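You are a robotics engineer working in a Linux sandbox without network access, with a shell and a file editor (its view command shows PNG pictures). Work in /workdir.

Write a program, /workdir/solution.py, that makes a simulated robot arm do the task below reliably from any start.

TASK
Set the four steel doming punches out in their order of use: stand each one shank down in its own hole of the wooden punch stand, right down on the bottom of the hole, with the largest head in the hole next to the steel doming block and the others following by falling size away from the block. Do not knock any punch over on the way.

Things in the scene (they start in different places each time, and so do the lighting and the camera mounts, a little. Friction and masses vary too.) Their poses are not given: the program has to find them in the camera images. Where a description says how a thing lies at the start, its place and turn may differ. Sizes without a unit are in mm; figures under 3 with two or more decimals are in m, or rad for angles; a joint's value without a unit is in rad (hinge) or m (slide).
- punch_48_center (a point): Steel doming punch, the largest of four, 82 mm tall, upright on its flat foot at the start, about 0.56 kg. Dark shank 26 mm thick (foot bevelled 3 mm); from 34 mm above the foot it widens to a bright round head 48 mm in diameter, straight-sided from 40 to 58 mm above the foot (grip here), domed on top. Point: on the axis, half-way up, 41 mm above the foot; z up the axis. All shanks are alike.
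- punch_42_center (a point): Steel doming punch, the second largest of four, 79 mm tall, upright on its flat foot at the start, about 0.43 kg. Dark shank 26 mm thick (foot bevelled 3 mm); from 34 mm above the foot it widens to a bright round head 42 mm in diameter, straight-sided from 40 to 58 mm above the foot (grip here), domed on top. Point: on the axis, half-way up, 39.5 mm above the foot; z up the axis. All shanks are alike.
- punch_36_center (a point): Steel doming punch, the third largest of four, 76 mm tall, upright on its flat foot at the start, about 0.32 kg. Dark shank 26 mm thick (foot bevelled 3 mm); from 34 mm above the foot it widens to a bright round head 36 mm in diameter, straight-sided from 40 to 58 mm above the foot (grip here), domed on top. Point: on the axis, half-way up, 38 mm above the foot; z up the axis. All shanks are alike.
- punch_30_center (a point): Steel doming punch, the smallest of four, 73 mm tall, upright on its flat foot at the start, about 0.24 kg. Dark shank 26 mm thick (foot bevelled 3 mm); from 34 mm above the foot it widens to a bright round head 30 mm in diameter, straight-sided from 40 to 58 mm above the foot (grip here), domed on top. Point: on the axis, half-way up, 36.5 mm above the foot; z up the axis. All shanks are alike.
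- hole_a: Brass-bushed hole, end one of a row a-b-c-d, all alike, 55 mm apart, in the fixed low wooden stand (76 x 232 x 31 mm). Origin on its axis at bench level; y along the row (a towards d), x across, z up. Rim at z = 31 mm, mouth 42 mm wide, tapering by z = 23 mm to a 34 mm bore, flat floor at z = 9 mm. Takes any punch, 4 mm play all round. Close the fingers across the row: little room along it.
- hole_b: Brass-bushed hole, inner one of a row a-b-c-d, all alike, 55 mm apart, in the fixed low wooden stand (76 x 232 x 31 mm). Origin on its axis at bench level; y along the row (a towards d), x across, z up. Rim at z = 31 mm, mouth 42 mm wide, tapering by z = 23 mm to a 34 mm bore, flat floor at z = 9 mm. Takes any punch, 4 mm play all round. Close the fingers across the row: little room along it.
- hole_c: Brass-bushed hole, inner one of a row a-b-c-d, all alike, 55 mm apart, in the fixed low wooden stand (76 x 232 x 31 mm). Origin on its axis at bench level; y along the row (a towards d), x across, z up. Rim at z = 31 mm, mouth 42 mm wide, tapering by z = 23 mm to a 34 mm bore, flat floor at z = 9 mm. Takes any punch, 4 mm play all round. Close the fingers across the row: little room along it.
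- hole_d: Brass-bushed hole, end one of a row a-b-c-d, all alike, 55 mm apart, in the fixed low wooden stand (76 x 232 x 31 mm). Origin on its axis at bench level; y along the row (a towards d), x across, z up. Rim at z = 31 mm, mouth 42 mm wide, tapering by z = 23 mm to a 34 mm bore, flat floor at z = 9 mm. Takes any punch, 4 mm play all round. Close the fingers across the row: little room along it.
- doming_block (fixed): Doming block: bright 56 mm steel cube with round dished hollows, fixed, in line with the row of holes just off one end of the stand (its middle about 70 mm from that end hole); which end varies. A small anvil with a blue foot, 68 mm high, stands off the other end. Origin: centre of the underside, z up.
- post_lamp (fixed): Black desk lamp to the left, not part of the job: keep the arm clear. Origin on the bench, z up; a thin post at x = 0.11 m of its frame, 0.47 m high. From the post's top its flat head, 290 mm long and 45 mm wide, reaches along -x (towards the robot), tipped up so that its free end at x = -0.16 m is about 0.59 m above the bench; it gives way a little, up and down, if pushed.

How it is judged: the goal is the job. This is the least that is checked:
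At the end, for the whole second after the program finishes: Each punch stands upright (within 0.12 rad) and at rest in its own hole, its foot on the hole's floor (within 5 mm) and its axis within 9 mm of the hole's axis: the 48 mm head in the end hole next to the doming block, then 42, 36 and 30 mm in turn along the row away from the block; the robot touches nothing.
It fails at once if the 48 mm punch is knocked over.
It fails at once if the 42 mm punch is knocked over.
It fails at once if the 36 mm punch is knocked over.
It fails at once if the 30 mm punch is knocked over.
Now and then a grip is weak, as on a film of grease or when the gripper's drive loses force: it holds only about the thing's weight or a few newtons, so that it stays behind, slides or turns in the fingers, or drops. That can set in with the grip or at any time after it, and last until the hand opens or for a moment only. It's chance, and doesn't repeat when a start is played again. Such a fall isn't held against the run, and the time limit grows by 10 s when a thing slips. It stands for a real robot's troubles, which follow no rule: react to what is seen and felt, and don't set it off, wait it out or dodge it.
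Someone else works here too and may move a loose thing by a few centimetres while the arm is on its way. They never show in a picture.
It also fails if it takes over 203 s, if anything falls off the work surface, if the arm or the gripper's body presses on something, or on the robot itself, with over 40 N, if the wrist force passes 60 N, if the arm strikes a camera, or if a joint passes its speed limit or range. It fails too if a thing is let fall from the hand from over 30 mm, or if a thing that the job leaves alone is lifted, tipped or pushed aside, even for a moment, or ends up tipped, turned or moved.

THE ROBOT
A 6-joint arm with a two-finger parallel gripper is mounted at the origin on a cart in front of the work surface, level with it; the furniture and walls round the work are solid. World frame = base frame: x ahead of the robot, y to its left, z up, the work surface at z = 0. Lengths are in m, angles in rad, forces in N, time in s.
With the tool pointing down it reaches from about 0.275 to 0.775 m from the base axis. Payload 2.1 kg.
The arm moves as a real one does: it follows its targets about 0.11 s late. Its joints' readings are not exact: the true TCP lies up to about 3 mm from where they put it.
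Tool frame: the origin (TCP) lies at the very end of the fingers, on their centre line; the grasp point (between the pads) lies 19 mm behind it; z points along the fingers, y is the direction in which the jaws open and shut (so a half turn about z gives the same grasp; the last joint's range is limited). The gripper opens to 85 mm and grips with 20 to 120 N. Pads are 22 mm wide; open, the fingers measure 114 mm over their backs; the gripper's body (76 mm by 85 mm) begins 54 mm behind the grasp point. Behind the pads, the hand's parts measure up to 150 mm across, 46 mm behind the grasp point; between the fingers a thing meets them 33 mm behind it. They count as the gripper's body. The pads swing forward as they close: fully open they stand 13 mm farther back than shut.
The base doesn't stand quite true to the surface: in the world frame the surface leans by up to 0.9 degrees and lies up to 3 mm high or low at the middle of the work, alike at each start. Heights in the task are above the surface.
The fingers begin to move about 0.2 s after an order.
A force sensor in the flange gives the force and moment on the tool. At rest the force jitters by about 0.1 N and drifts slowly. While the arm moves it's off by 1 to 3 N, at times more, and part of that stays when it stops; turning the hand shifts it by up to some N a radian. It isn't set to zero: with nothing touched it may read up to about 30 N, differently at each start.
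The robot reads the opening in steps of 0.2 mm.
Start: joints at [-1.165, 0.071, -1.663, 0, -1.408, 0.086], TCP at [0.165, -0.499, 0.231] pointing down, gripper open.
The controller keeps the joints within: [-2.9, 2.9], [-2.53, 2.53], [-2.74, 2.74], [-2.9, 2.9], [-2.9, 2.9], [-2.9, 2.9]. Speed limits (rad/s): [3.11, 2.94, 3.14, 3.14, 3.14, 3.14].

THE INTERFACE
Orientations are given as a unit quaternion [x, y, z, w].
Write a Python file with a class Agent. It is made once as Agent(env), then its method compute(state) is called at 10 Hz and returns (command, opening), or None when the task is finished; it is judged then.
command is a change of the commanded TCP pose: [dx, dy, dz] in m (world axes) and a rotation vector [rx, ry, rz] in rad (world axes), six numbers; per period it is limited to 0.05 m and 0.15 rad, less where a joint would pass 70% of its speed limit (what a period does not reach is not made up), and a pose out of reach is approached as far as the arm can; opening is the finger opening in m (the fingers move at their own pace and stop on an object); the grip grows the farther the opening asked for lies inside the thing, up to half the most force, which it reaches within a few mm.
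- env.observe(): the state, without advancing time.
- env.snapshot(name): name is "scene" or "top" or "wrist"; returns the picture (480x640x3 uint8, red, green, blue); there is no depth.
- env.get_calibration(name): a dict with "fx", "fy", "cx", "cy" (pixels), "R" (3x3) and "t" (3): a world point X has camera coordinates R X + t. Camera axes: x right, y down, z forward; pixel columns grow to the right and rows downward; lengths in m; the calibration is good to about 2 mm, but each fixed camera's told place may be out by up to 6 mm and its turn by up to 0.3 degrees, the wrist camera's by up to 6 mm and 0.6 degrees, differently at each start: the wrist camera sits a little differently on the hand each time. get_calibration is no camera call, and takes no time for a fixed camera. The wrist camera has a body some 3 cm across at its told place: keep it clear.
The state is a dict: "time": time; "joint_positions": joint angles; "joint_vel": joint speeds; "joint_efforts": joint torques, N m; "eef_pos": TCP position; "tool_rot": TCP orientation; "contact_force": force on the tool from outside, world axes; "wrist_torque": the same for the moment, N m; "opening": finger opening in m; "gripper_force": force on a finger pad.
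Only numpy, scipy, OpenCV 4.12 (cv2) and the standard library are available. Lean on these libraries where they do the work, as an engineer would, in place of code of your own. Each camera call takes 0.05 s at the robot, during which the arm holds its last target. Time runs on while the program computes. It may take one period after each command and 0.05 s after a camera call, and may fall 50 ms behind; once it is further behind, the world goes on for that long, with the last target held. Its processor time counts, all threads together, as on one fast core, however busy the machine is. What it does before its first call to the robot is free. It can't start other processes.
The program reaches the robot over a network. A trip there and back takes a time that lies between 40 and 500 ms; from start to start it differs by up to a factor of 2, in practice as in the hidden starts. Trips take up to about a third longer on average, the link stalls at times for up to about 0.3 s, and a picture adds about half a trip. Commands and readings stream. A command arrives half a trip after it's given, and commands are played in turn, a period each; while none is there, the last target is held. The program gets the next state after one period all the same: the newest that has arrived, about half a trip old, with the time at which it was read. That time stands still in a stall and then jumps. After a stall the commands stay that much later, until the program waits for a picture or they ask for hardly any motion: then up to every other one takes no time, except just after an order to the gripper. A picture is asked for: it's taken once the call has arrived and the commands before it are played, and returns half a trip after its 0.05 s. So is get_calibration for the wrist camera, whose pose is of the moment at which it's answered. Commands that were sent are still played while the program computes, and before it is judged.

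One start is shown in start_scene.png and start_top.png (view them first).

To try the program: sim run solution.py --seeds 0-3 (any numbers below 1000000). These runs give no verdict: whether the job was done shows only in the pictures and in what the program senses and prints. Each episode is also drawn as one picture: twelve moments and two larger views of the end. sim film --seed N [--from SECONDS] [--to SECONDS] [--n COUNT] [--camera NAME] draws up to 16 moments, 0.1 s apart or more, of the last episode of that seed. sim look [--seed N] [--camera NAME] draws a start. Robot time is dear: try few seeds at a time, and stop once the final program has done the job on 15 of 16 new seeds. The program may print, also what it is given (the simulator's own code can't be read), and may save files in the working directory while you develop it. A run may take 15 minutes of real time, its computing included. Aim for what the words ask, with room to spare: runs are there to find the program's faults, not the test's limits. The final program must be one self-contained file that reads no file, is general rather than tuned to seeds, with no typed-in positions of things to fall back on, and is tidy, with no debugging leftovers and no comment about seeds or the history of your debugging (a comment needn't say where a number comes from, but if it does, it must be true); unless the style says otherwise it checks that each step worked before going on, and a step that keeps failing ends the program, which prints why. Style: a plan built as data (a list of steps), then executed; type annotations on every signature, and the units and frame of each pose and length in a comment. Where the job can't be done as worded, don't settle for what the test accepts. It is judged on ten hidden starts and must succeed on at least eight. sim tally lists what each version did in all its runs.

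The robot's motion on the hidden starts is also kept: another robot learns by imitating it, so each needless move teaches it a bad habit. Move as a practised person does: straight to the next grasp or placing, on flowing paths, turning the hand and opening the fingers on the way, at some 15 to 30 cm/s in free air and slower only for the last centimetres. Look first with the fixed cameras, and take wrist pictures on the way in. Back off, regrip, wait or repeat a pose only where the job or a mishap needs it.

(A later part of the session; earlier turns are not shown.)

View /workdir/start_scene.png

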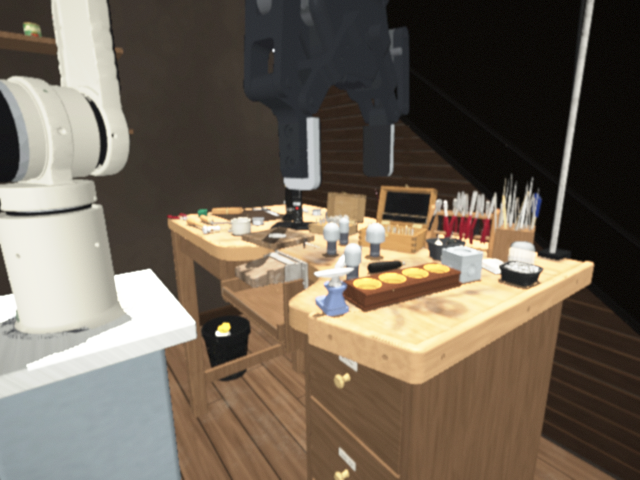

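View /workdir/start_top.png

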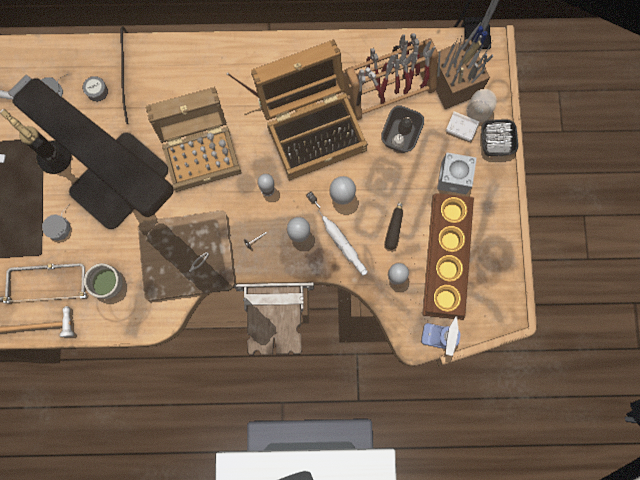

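```bash
cd /workdir; cat > probe1.py <<'E'
import numpy as np, pickle, cv2
from scipy.spatial.transform import Rotation as Ro
np.set_printoptions(precision=4,suppress=True,linewidth=200)
def down(y): return Ro.from_euler('z',y)*Ro.from_euler('x',np.pi)
class Agent:
    def __init__(s, env):
        s.env=env; s.g=s.run(); s.op=0.085; s.log=[]; s.pics=[]; s.p=None
    def compute(s, st):
        s.st=st
        r=next(s.g,None)
        s.log.append((st,s.p.copy(),s.op))
        if r is None: pickle.dump((s.log,s.pics),open('d/p1.pkl','wb'))
        return r
    def move(s,p,y,v=0.2):
        p=np.array(p); p0=s.p.copy(); w=(down(y)*s.R.inv()).as_rotvec()
        n=int(max(np.linalg.norm(p-p0)/v,np.linalg.norm(w)/0.7,0.5)*10)+1
        u=np.linspace(0,1,n+1); u=u*u*(3-2*u)
        for d in np.diff(u):
            s.p=s.p+d*(p-p0)
            yield np.r_[d*(p-p0),d*w],s.op
        s.R=down(y)
    def wait(s,n):
        for i in range(n): yield np.zeros(6),s.op
    def pic(s,n='wrist'):
        t=s.st['time']; im=s.env.snapshot(n); o=s.env.observe(); s.pics.append((n,im,o,s.p.copy())); print('pic',t,o['time'],o['eef_pos']-s.p)
    def run(s):
        s.p=s.st['eef_pos'].copy(); s.R=Ro.from_quat(s.st['tool_rot'])
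        c=s.env.get_calibration('top')
        def bp(u,v,z):
            d=c['R'].T@np.array([(u-c['cx'])/c['fx'],(v-c['cy'])/c['fy'],1]); o=-c['R'].T@c['t']; return o+d*(z-o[2])/d[2]
        P=bp(342.5,189,0.058); H=bp(453.5,210,0.031); print(P,H)
        yield from s.move([H[0]-0.1,H[1],0.14],0); s.pic()
        yield from s.move([P[0],P[1],0.14],0); s.pic()
        yield from s.move([P[0],P[1],0.10],0); s.pic(); s.pic(); s.pic('top'); s.pic('scene')
        yield from s.move([P[0],P[1],0.039],0,0.08); s.pic()
        s.op=0.04; yield from s.wait(15); s.pic()
        yield from s.move([P[0],P[1],0.10],0,0.1)
        yield from s.move([H[0],H[1],0.10],0); s.pic()
        yield from s.move([H[0],H[1],0.08],0); s.pic()
        yield from s.wait(5); f0=s.st['contact_force']
        for i in range(120):
            if np.linalg.norm(s.st['contact_force']-f0)>9: break
            d=0.001 if s.p[2]>0.056 else 0.0003
            s.p[2]-=d; yield np.r_[0,0,-d,0,0,0],s.op
        yield from s.wait(8); s.pic()
        s.op=0.07; yield from s.wait(10)
        yield from s.move([H[0],H[1],0.12],0); s.pic(); s.pic('top');s.pic('scene')
E
sim run probe1.py --seeds 0; python -c "
import pickle,cv2,numpy as np
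np.set_printoptions(precision=2,suppress=True,linewidth=200)
log,pics=pickle.load(open('d/p1.pkl','rb'))
for s,p,o in log[45:]: print('%.2f'%s['time'],p*1e3,s['eef_pos']*1e3,s['contact_force'],s['wrist_torque'],o,round(s['opening']*1e3,1),round(s['gripper_force'],1))
L=[p[1][:,:,::-1] for p in pics if p[0]=='wrist'];del L[3]
cv2.imwrite('m1.png',np.vstack([np.hstack(L[i:i+3]) for i in (0,3,6)]))
L=[p[1][:,:,::-1] for p in pics if p[0]!='wrist']
cv2.imwrite('m2.png',np.vstack([np.hstack(L[i:i+2]) for i in (0,2)]))
"
```

View /workdir/m1.png

View /workdir/m2.png

```text
seed 0: ran (37.36 s)
  peaks (forces smoothed over 0.04 s; joint_speed as a share of its limit): {'wrist_N': 28.68, 'joint_speed': 0.18}
  printed:
    [ 0.6214 -0.0602  0.058 ] [ 0.5892 -0.2677  0.031 ]
    pic 1.825 2.7167 [-0.0002 -0.0005  0.0005]
    pic 3.9917 4.8333 [-0.0002 -0.0005  0.0001]
    pic 5.4333 6.5 [-0.0001 -0.0002 -0.0002]
    pic 5.4333 7.3833 [ 0.0001 -0.0001  0.0003]
    pic 5.4333 8.3417 [ 0.     -0.0001  0.0002]
    pic 5.4333 9.25 [ 0.0001 -0.0001  0.0002]
    pic 10.175 11.025 [-0.     -0.0001  0.0003]
    pic 12.6583 13.6083 [ 0.0001 -0.0002  0.0002]
    pic 15.3917 16.525 [0.0001 0.0001 0.0002]
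    pic 17.1167 17.8333 [ 0.     -0.0002  0.0002]
    pic 30.475 31.3917 [ 0.0004 -0.0005  0.0028]
    pic 32.9833 33.9917 [-0.0002 -0.0001 -0.0001]
    pic 32.9833 34.85 [ 0.     -0.0002  0.0001]
    pic 32.9833 35.7667 [ 0.     -0.0002  0.0001]
seed 0 drawn, picture: /workdir/pics/film_3_0.png
1 run
9.78 [621.4  -60.25  48.53] [621.45 -60.35 100.21] [-4.4   1.58 -7.45] [-0.01  0.17  0.05] 0.085 85.1 0.0
9.88 [621.4  -60.25  41.62] [621.44 -60.36 100.21] [-4.28  1.49 -7.54] [-0.02  0.18  0.05] 0.085 85.1 0.0
9.98 [621.4  -60.25  39.  ] [621.48 -60.35 100.2 ] [-4.43  1.72 -7.4 ] [-0.03  0.17  0.04] 0.085 85.1 0.0
10.18 [621.4  -60.25  39.  ] [621.6  -60.35  98.49] [-3.92  1.56 -7.27] [-0.02  0.16  0.04] 0.04 85.1 0.0
11.12 [621.4  -60.25  39.  ] [621.5  -60.39  39.27] [-4.36  1.22 -7.9 ] [-0.03  0.18  0.05] 0.04 85.1 0.0
11.22 [621.4  -60.25  39.  ] [621.53 -60.4   39.27] [-4.27  1.25 -7.74] [-0.03  0.18  0.04] 0.04 85.1 0.0
11.45 [621.4  -60.25  39.  ] [621.5  -60.39  39.25] [-4.68  1.41 -7.94] [-0.04  0.18  0.05] 0.04 85.1 0.0
11.54 [621.4  -60.25  39.  ] [621.46 -60.41  39.22] [-4.5   1.33 -8.02] [-0.03  0.18  0.05] 0.04 85.1 0.0
11.64 [621.4  -60.25  39.  ] [621.46 -60.39  39.2 ] [-4.81  1.21 -7.74] [-0.03  0.18  0.04] 0.04 85.1 0.0
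11.74 [621.4  -60.25  39.  ] [621.46 -60.41  39.21] [-4.52  1.4  -8.02] [-0.03  0.17  0.05] 0.04 85.1 0.0
11.77 [621.4  -60.25  39.  ] [621.46 -60.41  39.21] [-4.47  1.24 -8.04] [-0.04  0.17  0.05] 0.04 85.1 0.0
11.87 [621.4  -60.25  39.  ] [621.46 -60.39  39.21] [-4.71  1.14 -7.71] [-0.02  0.17  0.05] 0.04 85.1 0.0
11.97 [621.4  -60.25  39.  ] [621.46 -60.4   39.21] [-4.49  1.55 -8.16] [-0.03  0.17  0.04] 0.04 82.6 0.0
12.11 [621.4  -60.25  39.  ] [621.47 -60.39  39.21] [-4.31  1.18 -7.96] [-0.02  0.18  0.04] 0.04 63.3 0.0
12.21 [621.4  -60.25  39.  ] [621.45 -60.41  39.21] [-4.77  1.31 -7.74] [-0.05  0.18  0.05] 0.04 48.5 0.0
12.32 [621.4  -60.25  39.  ] [621.46 -60.4   39.21] [-4.56  1.42 -8.  ] [-0.02  0.18  0.04] 0.04 40.0 0.0
12.43 [621.4  -60.25  39.  ] [621.46 -60.4   39.2 ] [-4.25  1.55 -8.33] [-0.02  0.19  0.06] 0.04 40.0 0.0
12.56 [621.4  -60.25  39.  ] [621.46 -60.4   39.22] [-4.52  1.28 -7.95] [-0.02  0.18  0.04] 0.04 40.0 0.0
12.66 [621.4  -60.25  42.38] [621.47 -60.41  39.22] [-4.04  1.59 -7.48] [-0.03  0.17  0.04] 0.04 40.0 0.0
13.71 [621.4  -60.25  51.09] [621.47 -60.4   39.21] [-4.35  1.22 -7.72] [-0.03  0.18  0.05] 0.04 40.0 0.0
13.75 [621.4  -60.25  63.01] [621.46 -60.39  39.21] [-4.74  1.31 -7.85] [-0.03  0.17  0.05] 0.04 40.0 0.0
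13.79 [621.4  -60.25  75.99] [621.46 -60.4   39.21] [-4.63  1.31 -8.03] [-0.04  0.17  0.04] 0.04 40.0 0.0
13.89 [621.4  -60.25  87.91] [621.46 -60.41  39.21] [-4.27  1.44 -8.18] [-0.03  0.17  0.05] 0.04 40.0 0.0
13.99 [621.4  -60.25  96.62] [621.47 -60.4   39.22] [-4.33  1.15 -7.74] [-0.03  0.18  0.05] 0.04 40.0 0.0
14.23 [621.4  -60.25 100.  ] [621.49 -60.4   39.3 ] [-4.59  1.25 -7.75] [-0.03  0.18  0.05] 0.04 40.0 0.0
14.32 [620.65 -65.08 100.  ] [620.67 -60.39  41.01] [-4.26  1.44 -8.6 ] [-0.03  0.17  0.05] 0.04 40.0 0.0
14.43 [618.59 -78.33 100.  ] [620.34 -60.37  47.98] [-4.9   1.18 -8.78] [-0.05  0.18  0.04] 0.04 40.0 0.0
14.50 [615.52 -98.13 100.  ] [620.93 -60.38  56.61] [-4.46  2.31 -7.39] [-0.01  0.18  0.03] 0.04 40.0 0.0
14.58 [ 611.72 -122.6   100.  ] [621.52 -60.41  67.59] [-3.9   1.67 -8.76] [-0.03  0.17  0.04] 0.04 40.0 0.0
14.68 [ 607.48 -149.88  100.  ] [622.18 -60.42  77.9 ] [-4.72  1.78 -8.2 ] [-0.02  0.18  0.04] 0.04 40.0 0.0
14.83 [ 603.1 -178.1  100. ] [621.53 -60.4   91.38] [-4.97  1.13 -7.88] [-0.03  0.18  0.04] 0.04 40.0 0.0
14.93 [ 598.87 -205.38  100.  ] [621.96 -60.42  98.29] [-4.25  1.56 -7.77] [-0.    0.17  0.03] 0.04 40.0 0.0
15.02 [ 595.07 -229.85  100.  ] [621.76 -61.01 100.25] [-4.66  1.74 -7.86] [-0.    0.18  0.04] 0.04 40.0 0.0
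15.12 [ 592.   -249.65  100.  ] [620.96 -66.03 100.33] [-4.46  2.83 -7.56] [0.05 0.18 0.05] 0.04 40.0 0.0
15.22 [ 589.94 -262.9   100.  ] [619.35 -76.41 100.24] [-4.14  2.07 -8.07] [0.01 0.18 0.05] 0.04 40.0 0.0
15.29 [ 589.19 -267.73  100.  ] [617.71 -86.1  100.18] [-3.98  3.12 -7.8 ] [0.05 0.14 0.04] 0.04 40.0 0.0
15.39 [ 589.19 -267.73   98.52] [ 614.5  -106.17  100.22] [-3.51  1.87 -7.17] [0.03 0.14 0.05] 0.04 40.0 0.0
16.62 [ 589.19 -267.73   94.81] [ 589.33 -267.62  100.28] [-4.55  1.87 -7.44] [-0.    0.18  0.05] 0.04 40.0 0.0
16.73 [ 589.19 -267.73   90.  ] [ 589.37 -267.58  100.3 ] [-4.54  2.02 -7.72] [-0.01  0.19  0.04] 0.04 40.0 0.0
16.80 [ 589.19 -267.73   85.19] [ 589.39 -267.58  100.32] [-4.46  1.88 -7.34] [-0.01  0.19  0.04] 0.04 40.0 0.0
16.90 [ 589.19 -267.73   81.48] [ 589.4  -267.58  100.33] [-4.37  2.04 -7.5 ] [-0.01  0.18  0.05] 0.04 40.0 0.0
17.02 [ 589.19 -267.73   80.  ] [ 589.41 -267.59  100.33] [-4.39  1.95 -7.66] [-0.01  0.18  0.05] 0.04 40.0 0.0
17.12 [ 589.19 -267.73   80.  ] [ 589.41 -267.62  100.35] [-4.45  1.81 -7.43] [-0.01  0.18  0.05] 0.04 40.0 0.0
17.93 [ 589.19 -267.73   80.  ] [ 589.27 -267.92   80.21] [-4.58  2.14 -6.96] [0.01 0.19 0.06] 0.04 40.0 0.0
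18.13 [ 589.19 -267.73   80.  ] [ 589.24 -267.91   80.18] [-4.59  2.09 -6.89] [0.   0.17 0.05] 0.04 40.0 0.0
18.23 [ 589.19 -267.73   80.  ] [ 589.22 -267.9    80.15] [-4.56  1.69 -7.13] [-0.    0.18  0.05] 0.04 40.0 0.0
18.38 [ 589.19 -267.73   80.  ] [ 589.22 -267.9    80.14] [-4.78  2.14 -7.12] [0.01 0.19 0.04] 0.04 40.0 0.0
18.38 [ 589.19 -267.73   79.  ] [ 589.22 -267.9    80.14] [-4.78  2.14 -7.12] [0.01 0.19 0.04] 0.04 40.0 0.0
18.57 [ 589.19 -267.73   78.  ] [ 589.21 -267.9    80.13] [-4.61  1.99 -7.08] [-0.    0.18  0.05] 0.04 40.0 0.0
18.67 [ 589.19 -267.73   77.  ] [ 589.2  -267.9    80.12] [-4.83  1.89 -7.2 ] [-0.01  0.17  0.04] 0.04 40.0 0.0
18.75 [ 589.19 -267.73   76.  ] [ 589.21 -267.9    80.14] [-4.5   1.91 -7.3 ] [-0.01  0.18  0.05] 0.04 40.0 0.0
18.84 [ 589.19 -267.73   75.  ] [ 589.21 -267.9    80.14] [-4.78  1.82 -7.53] [-0.    0.19  0.04] 0.04 40.0 0.0
18.94 [ 589.19 -267.73   74.  ] [ 589.2  -267.9    80.13] [-4.44  1.52 -7.  ] [-0.01  0.18  0.05] 0.04 40.0 0.0
19.00 [ 589.19 -267.73   73.  ] [ 589.22 -267.89   80.14] [-4.75  1.52 -7.1 ] [-0.    0.18  0.05] 0.04 40.0 0.0
19.10 [ 589.19 -267.73   72.  ] [ 589.25 -267.92   80.14] [-4.34  1.98 -7.13] [-0.01  0.17  0.05] 0.04 40.0 0.0
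19.20 [ 589.19 -267.73   71.  ] [ 589.38 -267.96   79.96] [-4.55  1.87 -7.13] [-0.    0.19  0.05] 0.04 40.0 0.0
19.31 [ 589.19 -267.73   70.  ] [ 589.46 -267.96   79.65] [-4.82  1.92 -7.43] [0.   0.19 0.04] 0.04 40.0 0.0
19.41 [ 589.19 -267.73   69.  ] [ 589.43 -267.94   78.65] [-4.64  1.6  -7.4 ] [-0.01  0.18  0.04] 0.04 40.0 0.0
19.50 [ 589.19 -267.73   68.  ] [ 589.31 -267.9    77.46] [-4.32  1.7  -7.15] [-0.02  0.17  0.05] 0.04 40.0 0.0
19.53 [ 589.19 -267.73   67.  ] [ 589.28 -267.89   77.05] [-4.04  1.74 -7.04] [-0.02  0.16  0.05] 0.04 40.0 0.0
19.63 [ 589.19 -267.73   66.  ] [ 589.26 -267.88   75.95] [-3.92  2.29 -6.77] [0.01 0.17 0.04] 0.04 40.0 0.0
19.73 [ 589.19 -267.73   65.  ] [ 589.26 -267.88   74.93] [-4.2   1.69 -6.39] [0.   0.16 0.05] 0.04 40.0 0.0
19.93 [ 589.19 -267.73   64.  ] [ 589.26 -267.89   73.02] [-4.24  1.33 -6.81] [-0.02  0.17  0.05] 0.04 40.0 0.0
20.07 [ 589.19 -267.73   63.  ] [ 589.25 -267.88   71.49] [-4.09  2.11 -7.03] [0.   0.16 0.03] 0.04 40.0 0.0
20.18 [ 589.19 -267.73   62.  ] [ 589.26 -267.88   70.51] [-3.87  1.61 -6.64] [-0.01  0.16  0.04] 0.04 40.0 0.0
20.25 [ 589.19 -267.73   61.  ] [ 589.25 -267.88   69.76] [-4.42  1.48 -7.43] [-0.02  0.17  0.05] 0.04 40.0 0.0
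20.34 [ 589.19 -267.73   60.  ] [ 589.23 -267.88   68.99] [-4.17  0.87 -7.07] [-0.03  0.17  0.04] 0.04 40.0 0.0
20.44 [ 589.19 -267.73   59.  ] [ 589.27 -267.89   68.11] [-3.74  1.37 -7.22] [-0.03  0.16  0.03] 0.04 40.0 0.0
20.56 [ 589.19 -267.73   58.  ] [ 589.26 -267.87   66.92] [-3.72  1.21 -7.27] [-0.03  0.15  0.04] 0.04 40.0 0.0
20.66 [ 589.19 -267.73   57.  ] [ 589.24 -267.89   65.9 ] [-3.8   1.43 -7.68] [-0.01  0.14  0.04] 0.04 40.0 0.0
20.76 [ 589.19 -267.73   56.  ] [ 589.25 -267.88   64.91] [-4.11  1.49 -6.95] [0.01 0.17 0.05] 0.04 40.0 0.0
20.86 [ 589.19 -267.73   55.7 ] [ 589.25 -267.88   63.91] [-4.3   1.02 -6.77] [-0.02  0.18  0.04] 0.04 40.0 0.0
20.96 [ 589.19 -267.73   55.4 ] [ 589.25 -267.88   62.91] [-4.18  1.45 -7.07] [-0.01  0.16  0.04] 0.04 40.0 0.0
21.04 [ 589.19 -267.73   55.1 ] [ 589.25 -267.88   62.07] [-4.66  1.3  -7.1 ] [-0.02  0.18  0.04] 0.04 40.0 0.0
21.14 [ 589.19 -267.73   54.8 ] [ 589.25 -267.88   61.07] [-4.54  1.62 -6.82] [-0.01  0.17  0.05] 0.04 40.0 0.0
21.24 [ 589.19 -267.73   54.5 ] [ 589.24 -267.87   60.06] [-4.39  1.34 -6.61] [-0.02  0.17  0.04] 0.04 40.0 0.0
21.36 [ 589.19 -267.73   54.2 ] [ 589.25 -267.89   58.91] [-4.5   1.73 -6.31] [-0.    0.18  0.05] 0.04 40.0 0.0
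21.46 [ 589.19 -267.73   53.9 ] [ 589.26 -267.88   57.92] [-4.54  2.35 -7.63] [0.   0.18 0.05] 0.04 40.0 0.0
21.57 [ 589.19 -267.73   53.6 ] [ 589.24 -267.88   56.82] [-3.94  1.95 -7.88] [-0.01  0.16  0.05] 0.04 40.0 0.0
21.67 [ 589.19 -267.73   53.3 ] [ 589.2  -267.86   56.09] [-4.05  1.75 -8.  ] [-0.02  0.17  0.05] 0.04 40.0 0.0
21.77 [ 589.19 -267.73   53.  ] [ 589.24 -267.88   55.78] [-3.84  2.15 -7.3 ] [-0.    0.17  0.05] 0.04 40.0 0.0
21.87 [ 589.19 -267.73   52.7 ] [ 589.28 -267.9    55.34] [-4.02  1.6  -6.81] [-0.01  0.17  0.05] 0.04 40.0 0.0
21.97 [ 589.19 -267.73   52.4 ] [ 589.24 -267.88   54.92] [-4.4   1.68 -7.09] [-0.01  0.18  0.04] 0.04 40.0 0.0
22.02 [ 589.19 -267.73   52.1 ] [ 589.25 -267.89   54.75] [-4.31  1.67 -7.08] [-0.01  0.17  0.05] 0.04 40.0 0.0
22.12 [ 589.19 -267.73   51.8 ] [ 589.27 -267.88   54.47] [-4.48  1.53 -7.06] [-0.01  0.17  0.04] 0.04 40.0 0.0
22.15 [ 589.19 -267.73   51.5 ] [ 589.26 -267.88   54.37] [-4.7   1.79 -7.31] [-0.02  0.17  0.04] 0.04 40.0 0.0
22.32 [ 589.19 -267.73   51.2 ] [ 589.26 -267.89   54.06] [-4.48  1.86 -7.06] [0.   0.18 0.05] 0.04 40.0 0.0
22.42 [ 589.19 -267.73   50.9 ] [ 589.28 -267.89   53.84] [-4.39  1.81 -7.1 ] [-0.    0.16  0.04] 0.04 40.0 0.0
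22.56 [ 589.19 -267.73   50.6 ] [ 589.25 -267.88   53.38] [-4.11  1.29 -7.27] [-0.02  0.16  0.04] 0.04 40.0 0.0
22.66 [ 589.19 -267.73   50.3 ] [ 589.24 -267.88   53.06] [-4.42  1.4  -7.23] [-0.02  0.17  0.05] 0.04 40.0 0.0
22.77 [ 589.19 -267.73   50.  ] [ 589.24 -267.87   52.72] [-4.08  1.35 -7.7 ] [-0.03  0.17  0.03] 0.04 40.0 0.0
22.88 [ 589.19 -267.73   49.7 ] [ 589.25 -267.88   52.58] [-4.39  2.09 -7.18] [0.   0.17 0.04] 0.04 40.0 0.0
22.98 [ 589.19 -267.73   49.4 ] [ 589.27 -267.89   52.36] [-4.04  1.79 -7.07] [-0.    0.17  0.04] 0.04 40.0 0.0
23.02 [ 589.19 -267.73   49.1 ] [ 589.27 -267.89   52.17] [-4.27  1.4  -6.97] [-0.03  0.15  0.05] 0.04 40.0 0.0
23.12 [ 589.19 -267.73   48.8 ] [ 589.27 -267.89   51.63] [-4.54  1.08 -6.61] [-0.03  0.17  0.04] 0.04 40.0 0.0
23.23 [ 589.19 -267.73   48.5 ] [ 589.22 -267.87   51.01] [-5.    2.05 -7.11] [-0.    0.19  0.05] 0.04 40.0 0.0
23.26 [ 589.19 -267.73   48.2 ] [ 589.21 -267.86   50.85] [-4.69  1.64 -7.09] [-0.    0.19  0.05] 0.04 40.0 0.0
23.36 [ 589.19 -267.73   47.9 ] [ 589.22 -267.87   50.56] [-4.43  1.63 -7.11] [-0.01  0.18  0.04] 0.04 40.0 0.0
23.46 [ 589.19 -267.73   47.6 ] [ 589.26 -267.88   50.35] [-4.48  1.67 -6.82] [-0.01  0.17  0.05] 0.04 40.0 0.0
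23.66 [ 589.19 -267.73   47.3 ] [ 589.25 -267.91   49.78] [-4.58  1.09 -7.28] [-0.03  0.18  0.04] 0.04 40.0 0.0
23.75 [ 589.19 -267.73   47.  ] [ 589.25 -267.92   49.5 ] [-5.02  1.33 -7.31] [-0.03  0.19  0.05] 0.04 40.0 0.0
23.82 [ 589.19 -267.73   46.7 ] [ 589.24 -267.92   49.3 ] [-4.56  1.1  -7.4 ] [-0.03  0.19  0.04] 0.04 40.0 0.0
23.92 [ 589.19 -267.73   46.4 ] [ 589.24 -267.92   48.99] [-4.51  1.13 -7.42] [-0.02  0.18  0.05] 0.04 40.0 0.0
24.02 [ 589.19 -267.73   46.1 ] [ 589.24 -267.92   48.69] [-4.37  1.55 -7.66] [-0.03  0.17  0.04] 0.04 40.0 0.0
24.06 [ 589.19 -267.73   45.8 ] [ 589.24 -267.91   48.58] [-4.35  1.18 -7.98] [-0.03  0.17  0.05] 0.04 40.0 0.0
24.06 [ 589.19 -267.73   45.5 ] [ 589.24 -267.91   48.58] [-4.35  1.18 -7.98] [-0.03  0.17  0.05] 0.04 40.0 0.0
24.35 [ 589.19 -267.73   45.2 ] [ 589.25 -267.91   47.74] [-3.71  1.05 -7.36] [-0.04  0.15  0.03] 0.04 40.0 0.0
24.45 [ 589.19 -267.73   44.9 ] [ 589.24 -267.92   47.44] [-4.2   0.73 -7.27] [-0.03  0.16  0.04] 0.04 40.0 0.0
24.50 [ 589.19 -267.73   44.6 ] [ 589.23 -267.91   47.31] [-4.52  0.91 -7.26] [-0.03  0.17  0.05] 0.04 40.0 0.0
24.65 [ 589.19 -267.73   44.3 ] [ 589.28 -267.93   47.1 ] [-4.89  1.45 -6.73] [-0.02  0.18  0.05] 0.04 40.0 0.0
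24.77 [ 589.19 -267.73   44.  ] [ 589.23 -267.92   46.6 ] [-5.1   1.83 -6.96] [-0.    0.19  0.05] 0.04 40.0 0.0
24.88 [ 589.19 -267.73   43.7 ] [ 589.23 -267.91   46.27] [-4.97  1.63 -7.22] [-0.02  0.19  0.05] 0.04 40.0 0.0
24.98 [ 589.19 -267.73   43.4 ] [ 589.24 -267.92   45.98] [-4.45  1.27 -7.21] [-0.02  0.18  0.05] 0.04 40.0 0.0
25.07 [ 589.19 -267.73   43.1 ] [ 589.24 -267.92   45.69] [-4.55  1.29 -7.29] [-0.02  0.18  0.05] 0.04 40.0 0.0
25.18 [ 589.19 -267.73   42.8 ] [ 589.24 -267.92   45.4 ] [-4.58  1.29 -7.42] [-0.02  0.18  0.04] 0.04 40.0 0.0
25.25 [ 589.19 -267.73   42.5 ] [ 589.22 -267.91   45.19] [-4.43  1.06 -7.49] [-0.03  0.19  0.05] 0.04 40.0 0.0
25.30 [ 589.19 -267.73   42.2 ] [ 589.24 -267.92   45.09] [-4.58  1.39 -7.36] [-0.03  0.18  0.05] 0.04 40.0 0.0
25.40 [ 589.19 -267.73   41.9 ] [ 589.25 -267.92   44.86] [-4.28  1.1  -7.34] [-0.02  0.17  0.04] 0.04 40.0 0.0
25.54 [ 589.19 -267.73   41.6 ] [ 589.24 -267.92   44.42] [-4.55  1.41 -6.88] [-0.02  0.18  0.05] 0.04 40.0 0.0
25.64 [ 589.19 -267.73   41.3 ] [ 589.24 -267.91   44.11] [-4.5   1.65 -7.13] [-0.01  0.18  0.04] 0.04 40.0 0.0
25.74 [ 589.19 -267.73   41.  ] [ 589.24 -267.91   43.81] [-4.16  1.61 -6.52] [-0.02  0.17  0.05] 0.04 40.0 0.0
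25.78 [ 589.19 -267.73   40.7 ] [ 589.25 -267.92   43.68] [-4.25  1.66 -6.41] [-0.01  0.18  0.04] 0.04 40.0 0.0
25.94 [ 589.19 -267.73   40.4 ] [ 589.25 -267.92   43.  ] [-4.25  1.14 -6.86] [-0.02  0.17  0.04] 0.04 40.0 0.0
26.07 [ 589.19 -267.73   40.1 ] [ 589.22 -267.91   42.5 ] [-4.28  1.28 -6.05] [-0.    0.17  0.05] 0.04 40.0 0.0
26.17 [ 589.19 -267.73   39.8 ] [ 589.23 -267.91   42.25] [-4.45  1.29 -6.47] [-0.02  0.16  0.05] 0.04 40.0 0.0
26.26 [ 589.19 -267.73   39.5 ] [ 589.23 -267.92   42.13] [-4.35  1.18 -6.73] [-0.03  0.17  0.04] 0.04 40.0 0.0
26.36 [ 589.19 -267.73   39.2 ] [ 589.28 -267.93   41.89] [-4.45  0.93 -6.97] [-0.03  0.18  0.05] 0.04 40.0 0.0
26.46 [ 589.19 -267.73   38.9 ] [ 589.22 -267.92   41.54] [-4.78  1.04 -6.8 ] [-0.03  0.18  0.05] 0.04 40.0 0.0
26.57 [ 589.19 -267.73   38.6 ] [ 589.25 -267.92   41.24] [-4.58  0.94 -6.93] [-0.04  0.18  0.06] 0.04 40.0 0.0
26.68 [ 589.19 -267.73   38.3 ] [ 589.24 -267.92   40.95] [-4.76  1.03 -7.29] [-0.04  0.19  0.05] 0.04 40.0 0.0
26.75 [ 589.19 -267.73   38.  ] [ 589.25 -267.92   40.72] [-4.52  0.81 -7.31] [-0.04  0.18  0.04] 0.04 40.0 0.0
26.84 [ 589.19 -267.73   37.7 ] [ 589.23 -267.92   40.43] [-4.72  0.7  -6.99] [-0.04  0.18  0.04] 0.04 40.0 0.0
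26.92 [ 589.19 -267.73   37.4 ] [ 589.23 -267.91   40.2 ] [-4.6   0.8  -7.36] [-0.04  0.18  0.05] 0.04 40.0 0.0
26.92 [ 589.19 -267.73   37.1 ] [ 589.23 -267.91   40.2 ] [-4.6   0.8  -7.36] [-0.04  0.18  0.05] 0.04 40.0 0.0
27.12 [ 589.19 -267.73   36.8 ] [ 589.24 -267.93   39.6 ] [-4.33  1.04 -7.63] [-0.04  0.17  0.03] 0.04 40.0 0.0
27.23 [ 589.19 -267.73   36.5 ] [ 589.23 -267.91   39.28] [-4.51  1.61 -7.36] [-0.02  0.16  0.04] 0.04 40.0 0.0
27.36 [ 589.19 -267.73   36.2 ] [ 589.23 -267.92   39.05] [-4.2   1.33 -7.6 ] [-0.03  0.16  0.05] 0.04 40.0 0.0
27.46 [ 589.19 -267.73   35.9 ] [ 589.24 -267.92   38.86] [-4.2   1.3  -7.42] [-0.02  0.16  0.04] 0.04 40.0 0.0
27.56 [ 589.19 -267.73   35.6 ] [ 589.29 -267.93   38.57] [-4.17  1.32 -7.2 ] [-0.01  0.17  0.04] 0.04 40.0 0.0
27.66 [ 589.19 -267.73   35.3 ] [ 589.23 -267.92   38.04] [-4.34  1.8  -7.28] [-0.01  0.18  0.05] 0.04 40.0 0.0
27.75 [ 589.19 -267.73   35.  ] [ 589.21 -267.91   37.69] [-4.58  1.28 -7.31] [-0.02  0.18  0.04] 0.04 40.0 0.0
27.84 [ 589.19 -267.73   34.7 ] [ 589.24 -267.91   37.47] [-4.76  1.44 -7.33] [-0.01  0.18  0.04] 0.04 40.0 0.0
27.94 [ 589.19 -267.73   34.4 ] [ 589.24 -267.92   37.2 ] [-4.83  1.22 -7.27] [-0.01  0.18  0.06] 0.04 40.0 0.0
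28.00 [ 589.19 -267.73   34.1 ] [ 589.24 -267.92   37.03] [-4.92  1.46 -7.09] [-0.02  0.2   0.05] 0.04 40.0 0.0
28.00 [ 589.19 -267.73   33.8 ] [ 589.24 -267.92   37.03] [-4.92  1.46 -7.09] [-0.02  0.2   0.05] 0.04 40.0 0.0
28.07 [ 589.19 -267.73   33.5 ] [ 589.24 -267.92   36.79] [-4.74  1.47 -6.62] [-0.02  0.18  0.05] 0.04 40.0 0.0
28.18 [ 589.19 -267.73   33.2 ] [ 589.24 -267.91   36.49] [-4.73  1.46 -7.19] [-0.01  0.19  0.05] 0.04 40.0 0.0
28.32 [ 589.19 -267.73   32.9 ] [ 589.25 -267.91   36.07] [-4.8   1.76 -7.32] [-0.01  0.17  0.05] 0.04 40.0 0.0
28.42 [ 589.19 -267.73   32.6 ] [ 589.24 -267.91   35.76] [-4.73  1.73 -6.7 ] [-0.02  0.17  0.05] 0.04 40.0 0.0
28.67 [ 589.19 -267.73   32.3 ] [ 589.25 -267.92   35.14] [-3.74  1.69 -7.54] [-0.01  0.16  0.04] 0.04 40.0 0.0
28.75 [ 589.19 -267.73   32.  ] [ 589.25 -267.92   34.88] [-4.27  1.73 -7.23] [-0.01  0.16  0.05] 0.04 40.0 0.0
28.81 [ 589.19 -267.73   31.7 ] [ 589.24 -267.92   34.69] [-4.11  2.16 -6.96] [0.   0.17 0.05] 0.04 40.0 0.0
28.91 [ 589.19 -267.73   31.4 ] [ 589.22 -267.92   34.4 ] [-4.45  1.9  -7.04] [-0.    0.17  0.04] 0.04 40.0 0.0
29.02 [ 589.19 -267.73   31.1 ] [ 589.26 -267.93   34.18] [-4.29  2.04 -6.9 ] [-0.01  0.15  0.05] 0.04 40.0 0.0
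29.12 [ 589.19 -267.73   30.8 ] [ 589.24 -267.93   33.8 ] [-4.19  1.47 -6.76] [-0.01  0.18  0.05] 0.04 40.0 0.0
29.23 [ 589.19 -267.73   30.5 ] [ 589.26 -267.93   33.35] [-4.82  0.88 -7.44] [-0.02  0.16  0.04] 0.04 40.0 0.0
29.32 [ 589.19 -267.73   30.2 ] [ 589.28 -267.95   33.04] [-4.63  1.24 -2.89] [-0.1   0.28  0.04] 0.04 40.0 2.0
29.43 [ 589.19 -267.73   29.9 ] [ 589.32 -267.97   32.98] [-5.74  1.98 -2.07] [-0.07  0.45  0.01] 0.04 40.0 2.6
29.52 [ 589.19 -267.73   29.6 ] [ 589.37 -267.99   32.88] [-6.35  2.18  0.58] [-0.1   0.6  -0.01] 0.04 40.0 4.1
29.62 [ 589.19 -267.73   29.6 ] [ 589.4  -268.01   32.82] [-7.01  2.53  2.32] [-0.09  0.73 -0.03] 0.04 40.0 5.0
29.73 [ 589.19 -267.73   29.6 ] [ 589.42 -268.01   32.75] [-7.4   2.66  4.21] [-0.12  0.82 -0.05] 0.04 40.0 5.8
29.88 [ 589.19 -267.73   29.6 ] [ 589.47 -268.02   32.71] [-8.2   3.29  5.63] [-0.09  0.95 -0.06] 0.04 40.0 6.5
29.98 [ 589.19 -267.73   29.6 ] [ 589.49 -268.07   32.62] [-8.92  4.02  8.47] [-0.03  1.09 -0.08] 0.04 40.0 7.9
30.07 [ 589.19 -267.73   29.6 ] [ 589.52 -268.13   32.49] [-9.57  4.38 12.65] [ 0.03  1.26 -0.11] 0.04 40.0 9.9
30.15 [ 589.19 -267.73   29.6 ] [ 589.53 -268.15   32.45] [-10.44   4.57  14.07] [ 0.06  1.39 -0.13] 0.04 40.0 10.6
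30.15 [ 589.19 -267.73   29.6 ] [ 589.53 -268.15   32.45] [-10.44   4.57  14.07] [ 0.06  1.39 -0.13] 0.04 40.0 10.6
30.38 [ 589.19 -267.73   29.6 ] [ 589.58 -268.2    32.36] [-11.1    5.75  17.18] [ 0.13  1.59 -0.17] 0.04 40.0 12.2
30.48 [ 589.19 -267.73   29.6 ] [ 589.59 -268.2    32.37] [-11.41   5.66  16.91] [ 0.13  1.61 -0.16] 0.07 40.0 12.2
31.49 [ 589.19 -267.73   29.6 ] [ 589.58 -268.19   32.36] [-11.28   5.67  17.37] [ 0.13  1.6  -0.17] 0.07 40.0 12.2
31.50 [ 589.19 -267.73   29.6 ] [ 589.59 -268.2    32.37] [-11.08   5.77  17.2 ] [ 0.14  1.61 -0.16] 0.07 40.0 12.2
31.60 [ 589.19 -267.73   29.6 ] [ 589.59 -268.19   32.36] [-11.15   5.53  17.11] [ 0.14  1.61 -0.17] 0.07 40.0 12.2
31.70 [ 589.19 -267.73   29.6 ] [ 589.57 -268.21   32.36] [-11.09   5.7   17.16] [ 0.13  1.61 -0.16] 0.07 40.0 12.2
31.82 [ 589.19 -267.73   29.6 ] [ 589.57 -268.2    32.35] [-11.05   5.66  17.43] [ 0.14  1.62 -0.16] 0.07 40.0 12.2
31.99 [ 589.19 -267.73   29.6 ] [ 589.59 -268.2    32.37] [-11.     5.42  17.26] [ 0.13  1.6  -0.16] 0.07 40.0 12.2
32.11 [ 589.19 -267.73   29.6 ] [ 589.58 -268.19   32.36] [-11.18   5.71  17.08] [ 0.13  1.61 -0.17] 0.07 40.0 12.2
32.21 [ 589.19 -267.73   29.6 ] [ 589.59 -268.21   32.36] [-11.13   5.64  17.39] [ 0.13  1.6  -0.16] 0.07 40.0 12.2
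32.25 [ 589.19 -267.73   29.6 ] [ 589.62 -267.08   32.12] [-7.34 20.41 13.67] [ 3.05  0.96 -0.11] 0.07 44.7 10.8
32.27 [ 589.19 -267.73   36.3 ] [ 589.9 -266.6   31.9] [-5.05 10.36  1.98] [1.22 0.34 0.01] 0.07 48.3 4.6
32.38 [ 589.19 -267.73   53.04] [ 589.67 -267.62   30.11] [-4.61  1.47 -7.01] [-0.01  0.18  0.05] 0.07 62.9 0.0
32.48 [ 589.19 -267.73   74.8 ] [ 589.2  -267.66   29.33] [-4.29  1.54 -7.45] [-0.02  0.16  0.05] 0.07 70.0 0.0
32.69 [ 589.19 -267.73   96.56] [ 589.15 -267.82   29.33] [-4.83  1.09 -7.47] [-0.03  0.17  0.04] 0.07 70.0 0.0
32.78 [ 589.19 -267.73  113.3 ] [ 589.13 -267.84   29.33] [-4.53  1.1  -7.26] [-0.03  0.17  0.05] 0.07 70.0 0.0
32.88 [ 589.19 -267.73  120.  ] [ 589.05 -267.82   29.33] [-4.42  1.27 -7.25] [-0.02  0.18  0.05] 0.07 70.0 0.0
32.98 [ 589.19 -267.73  120.  ] [ 589.02 -267.81   29.33] [-4.8   1.4  -7.11] [-0.04  0.18  0.06] 0.07 70.0 0.0
```

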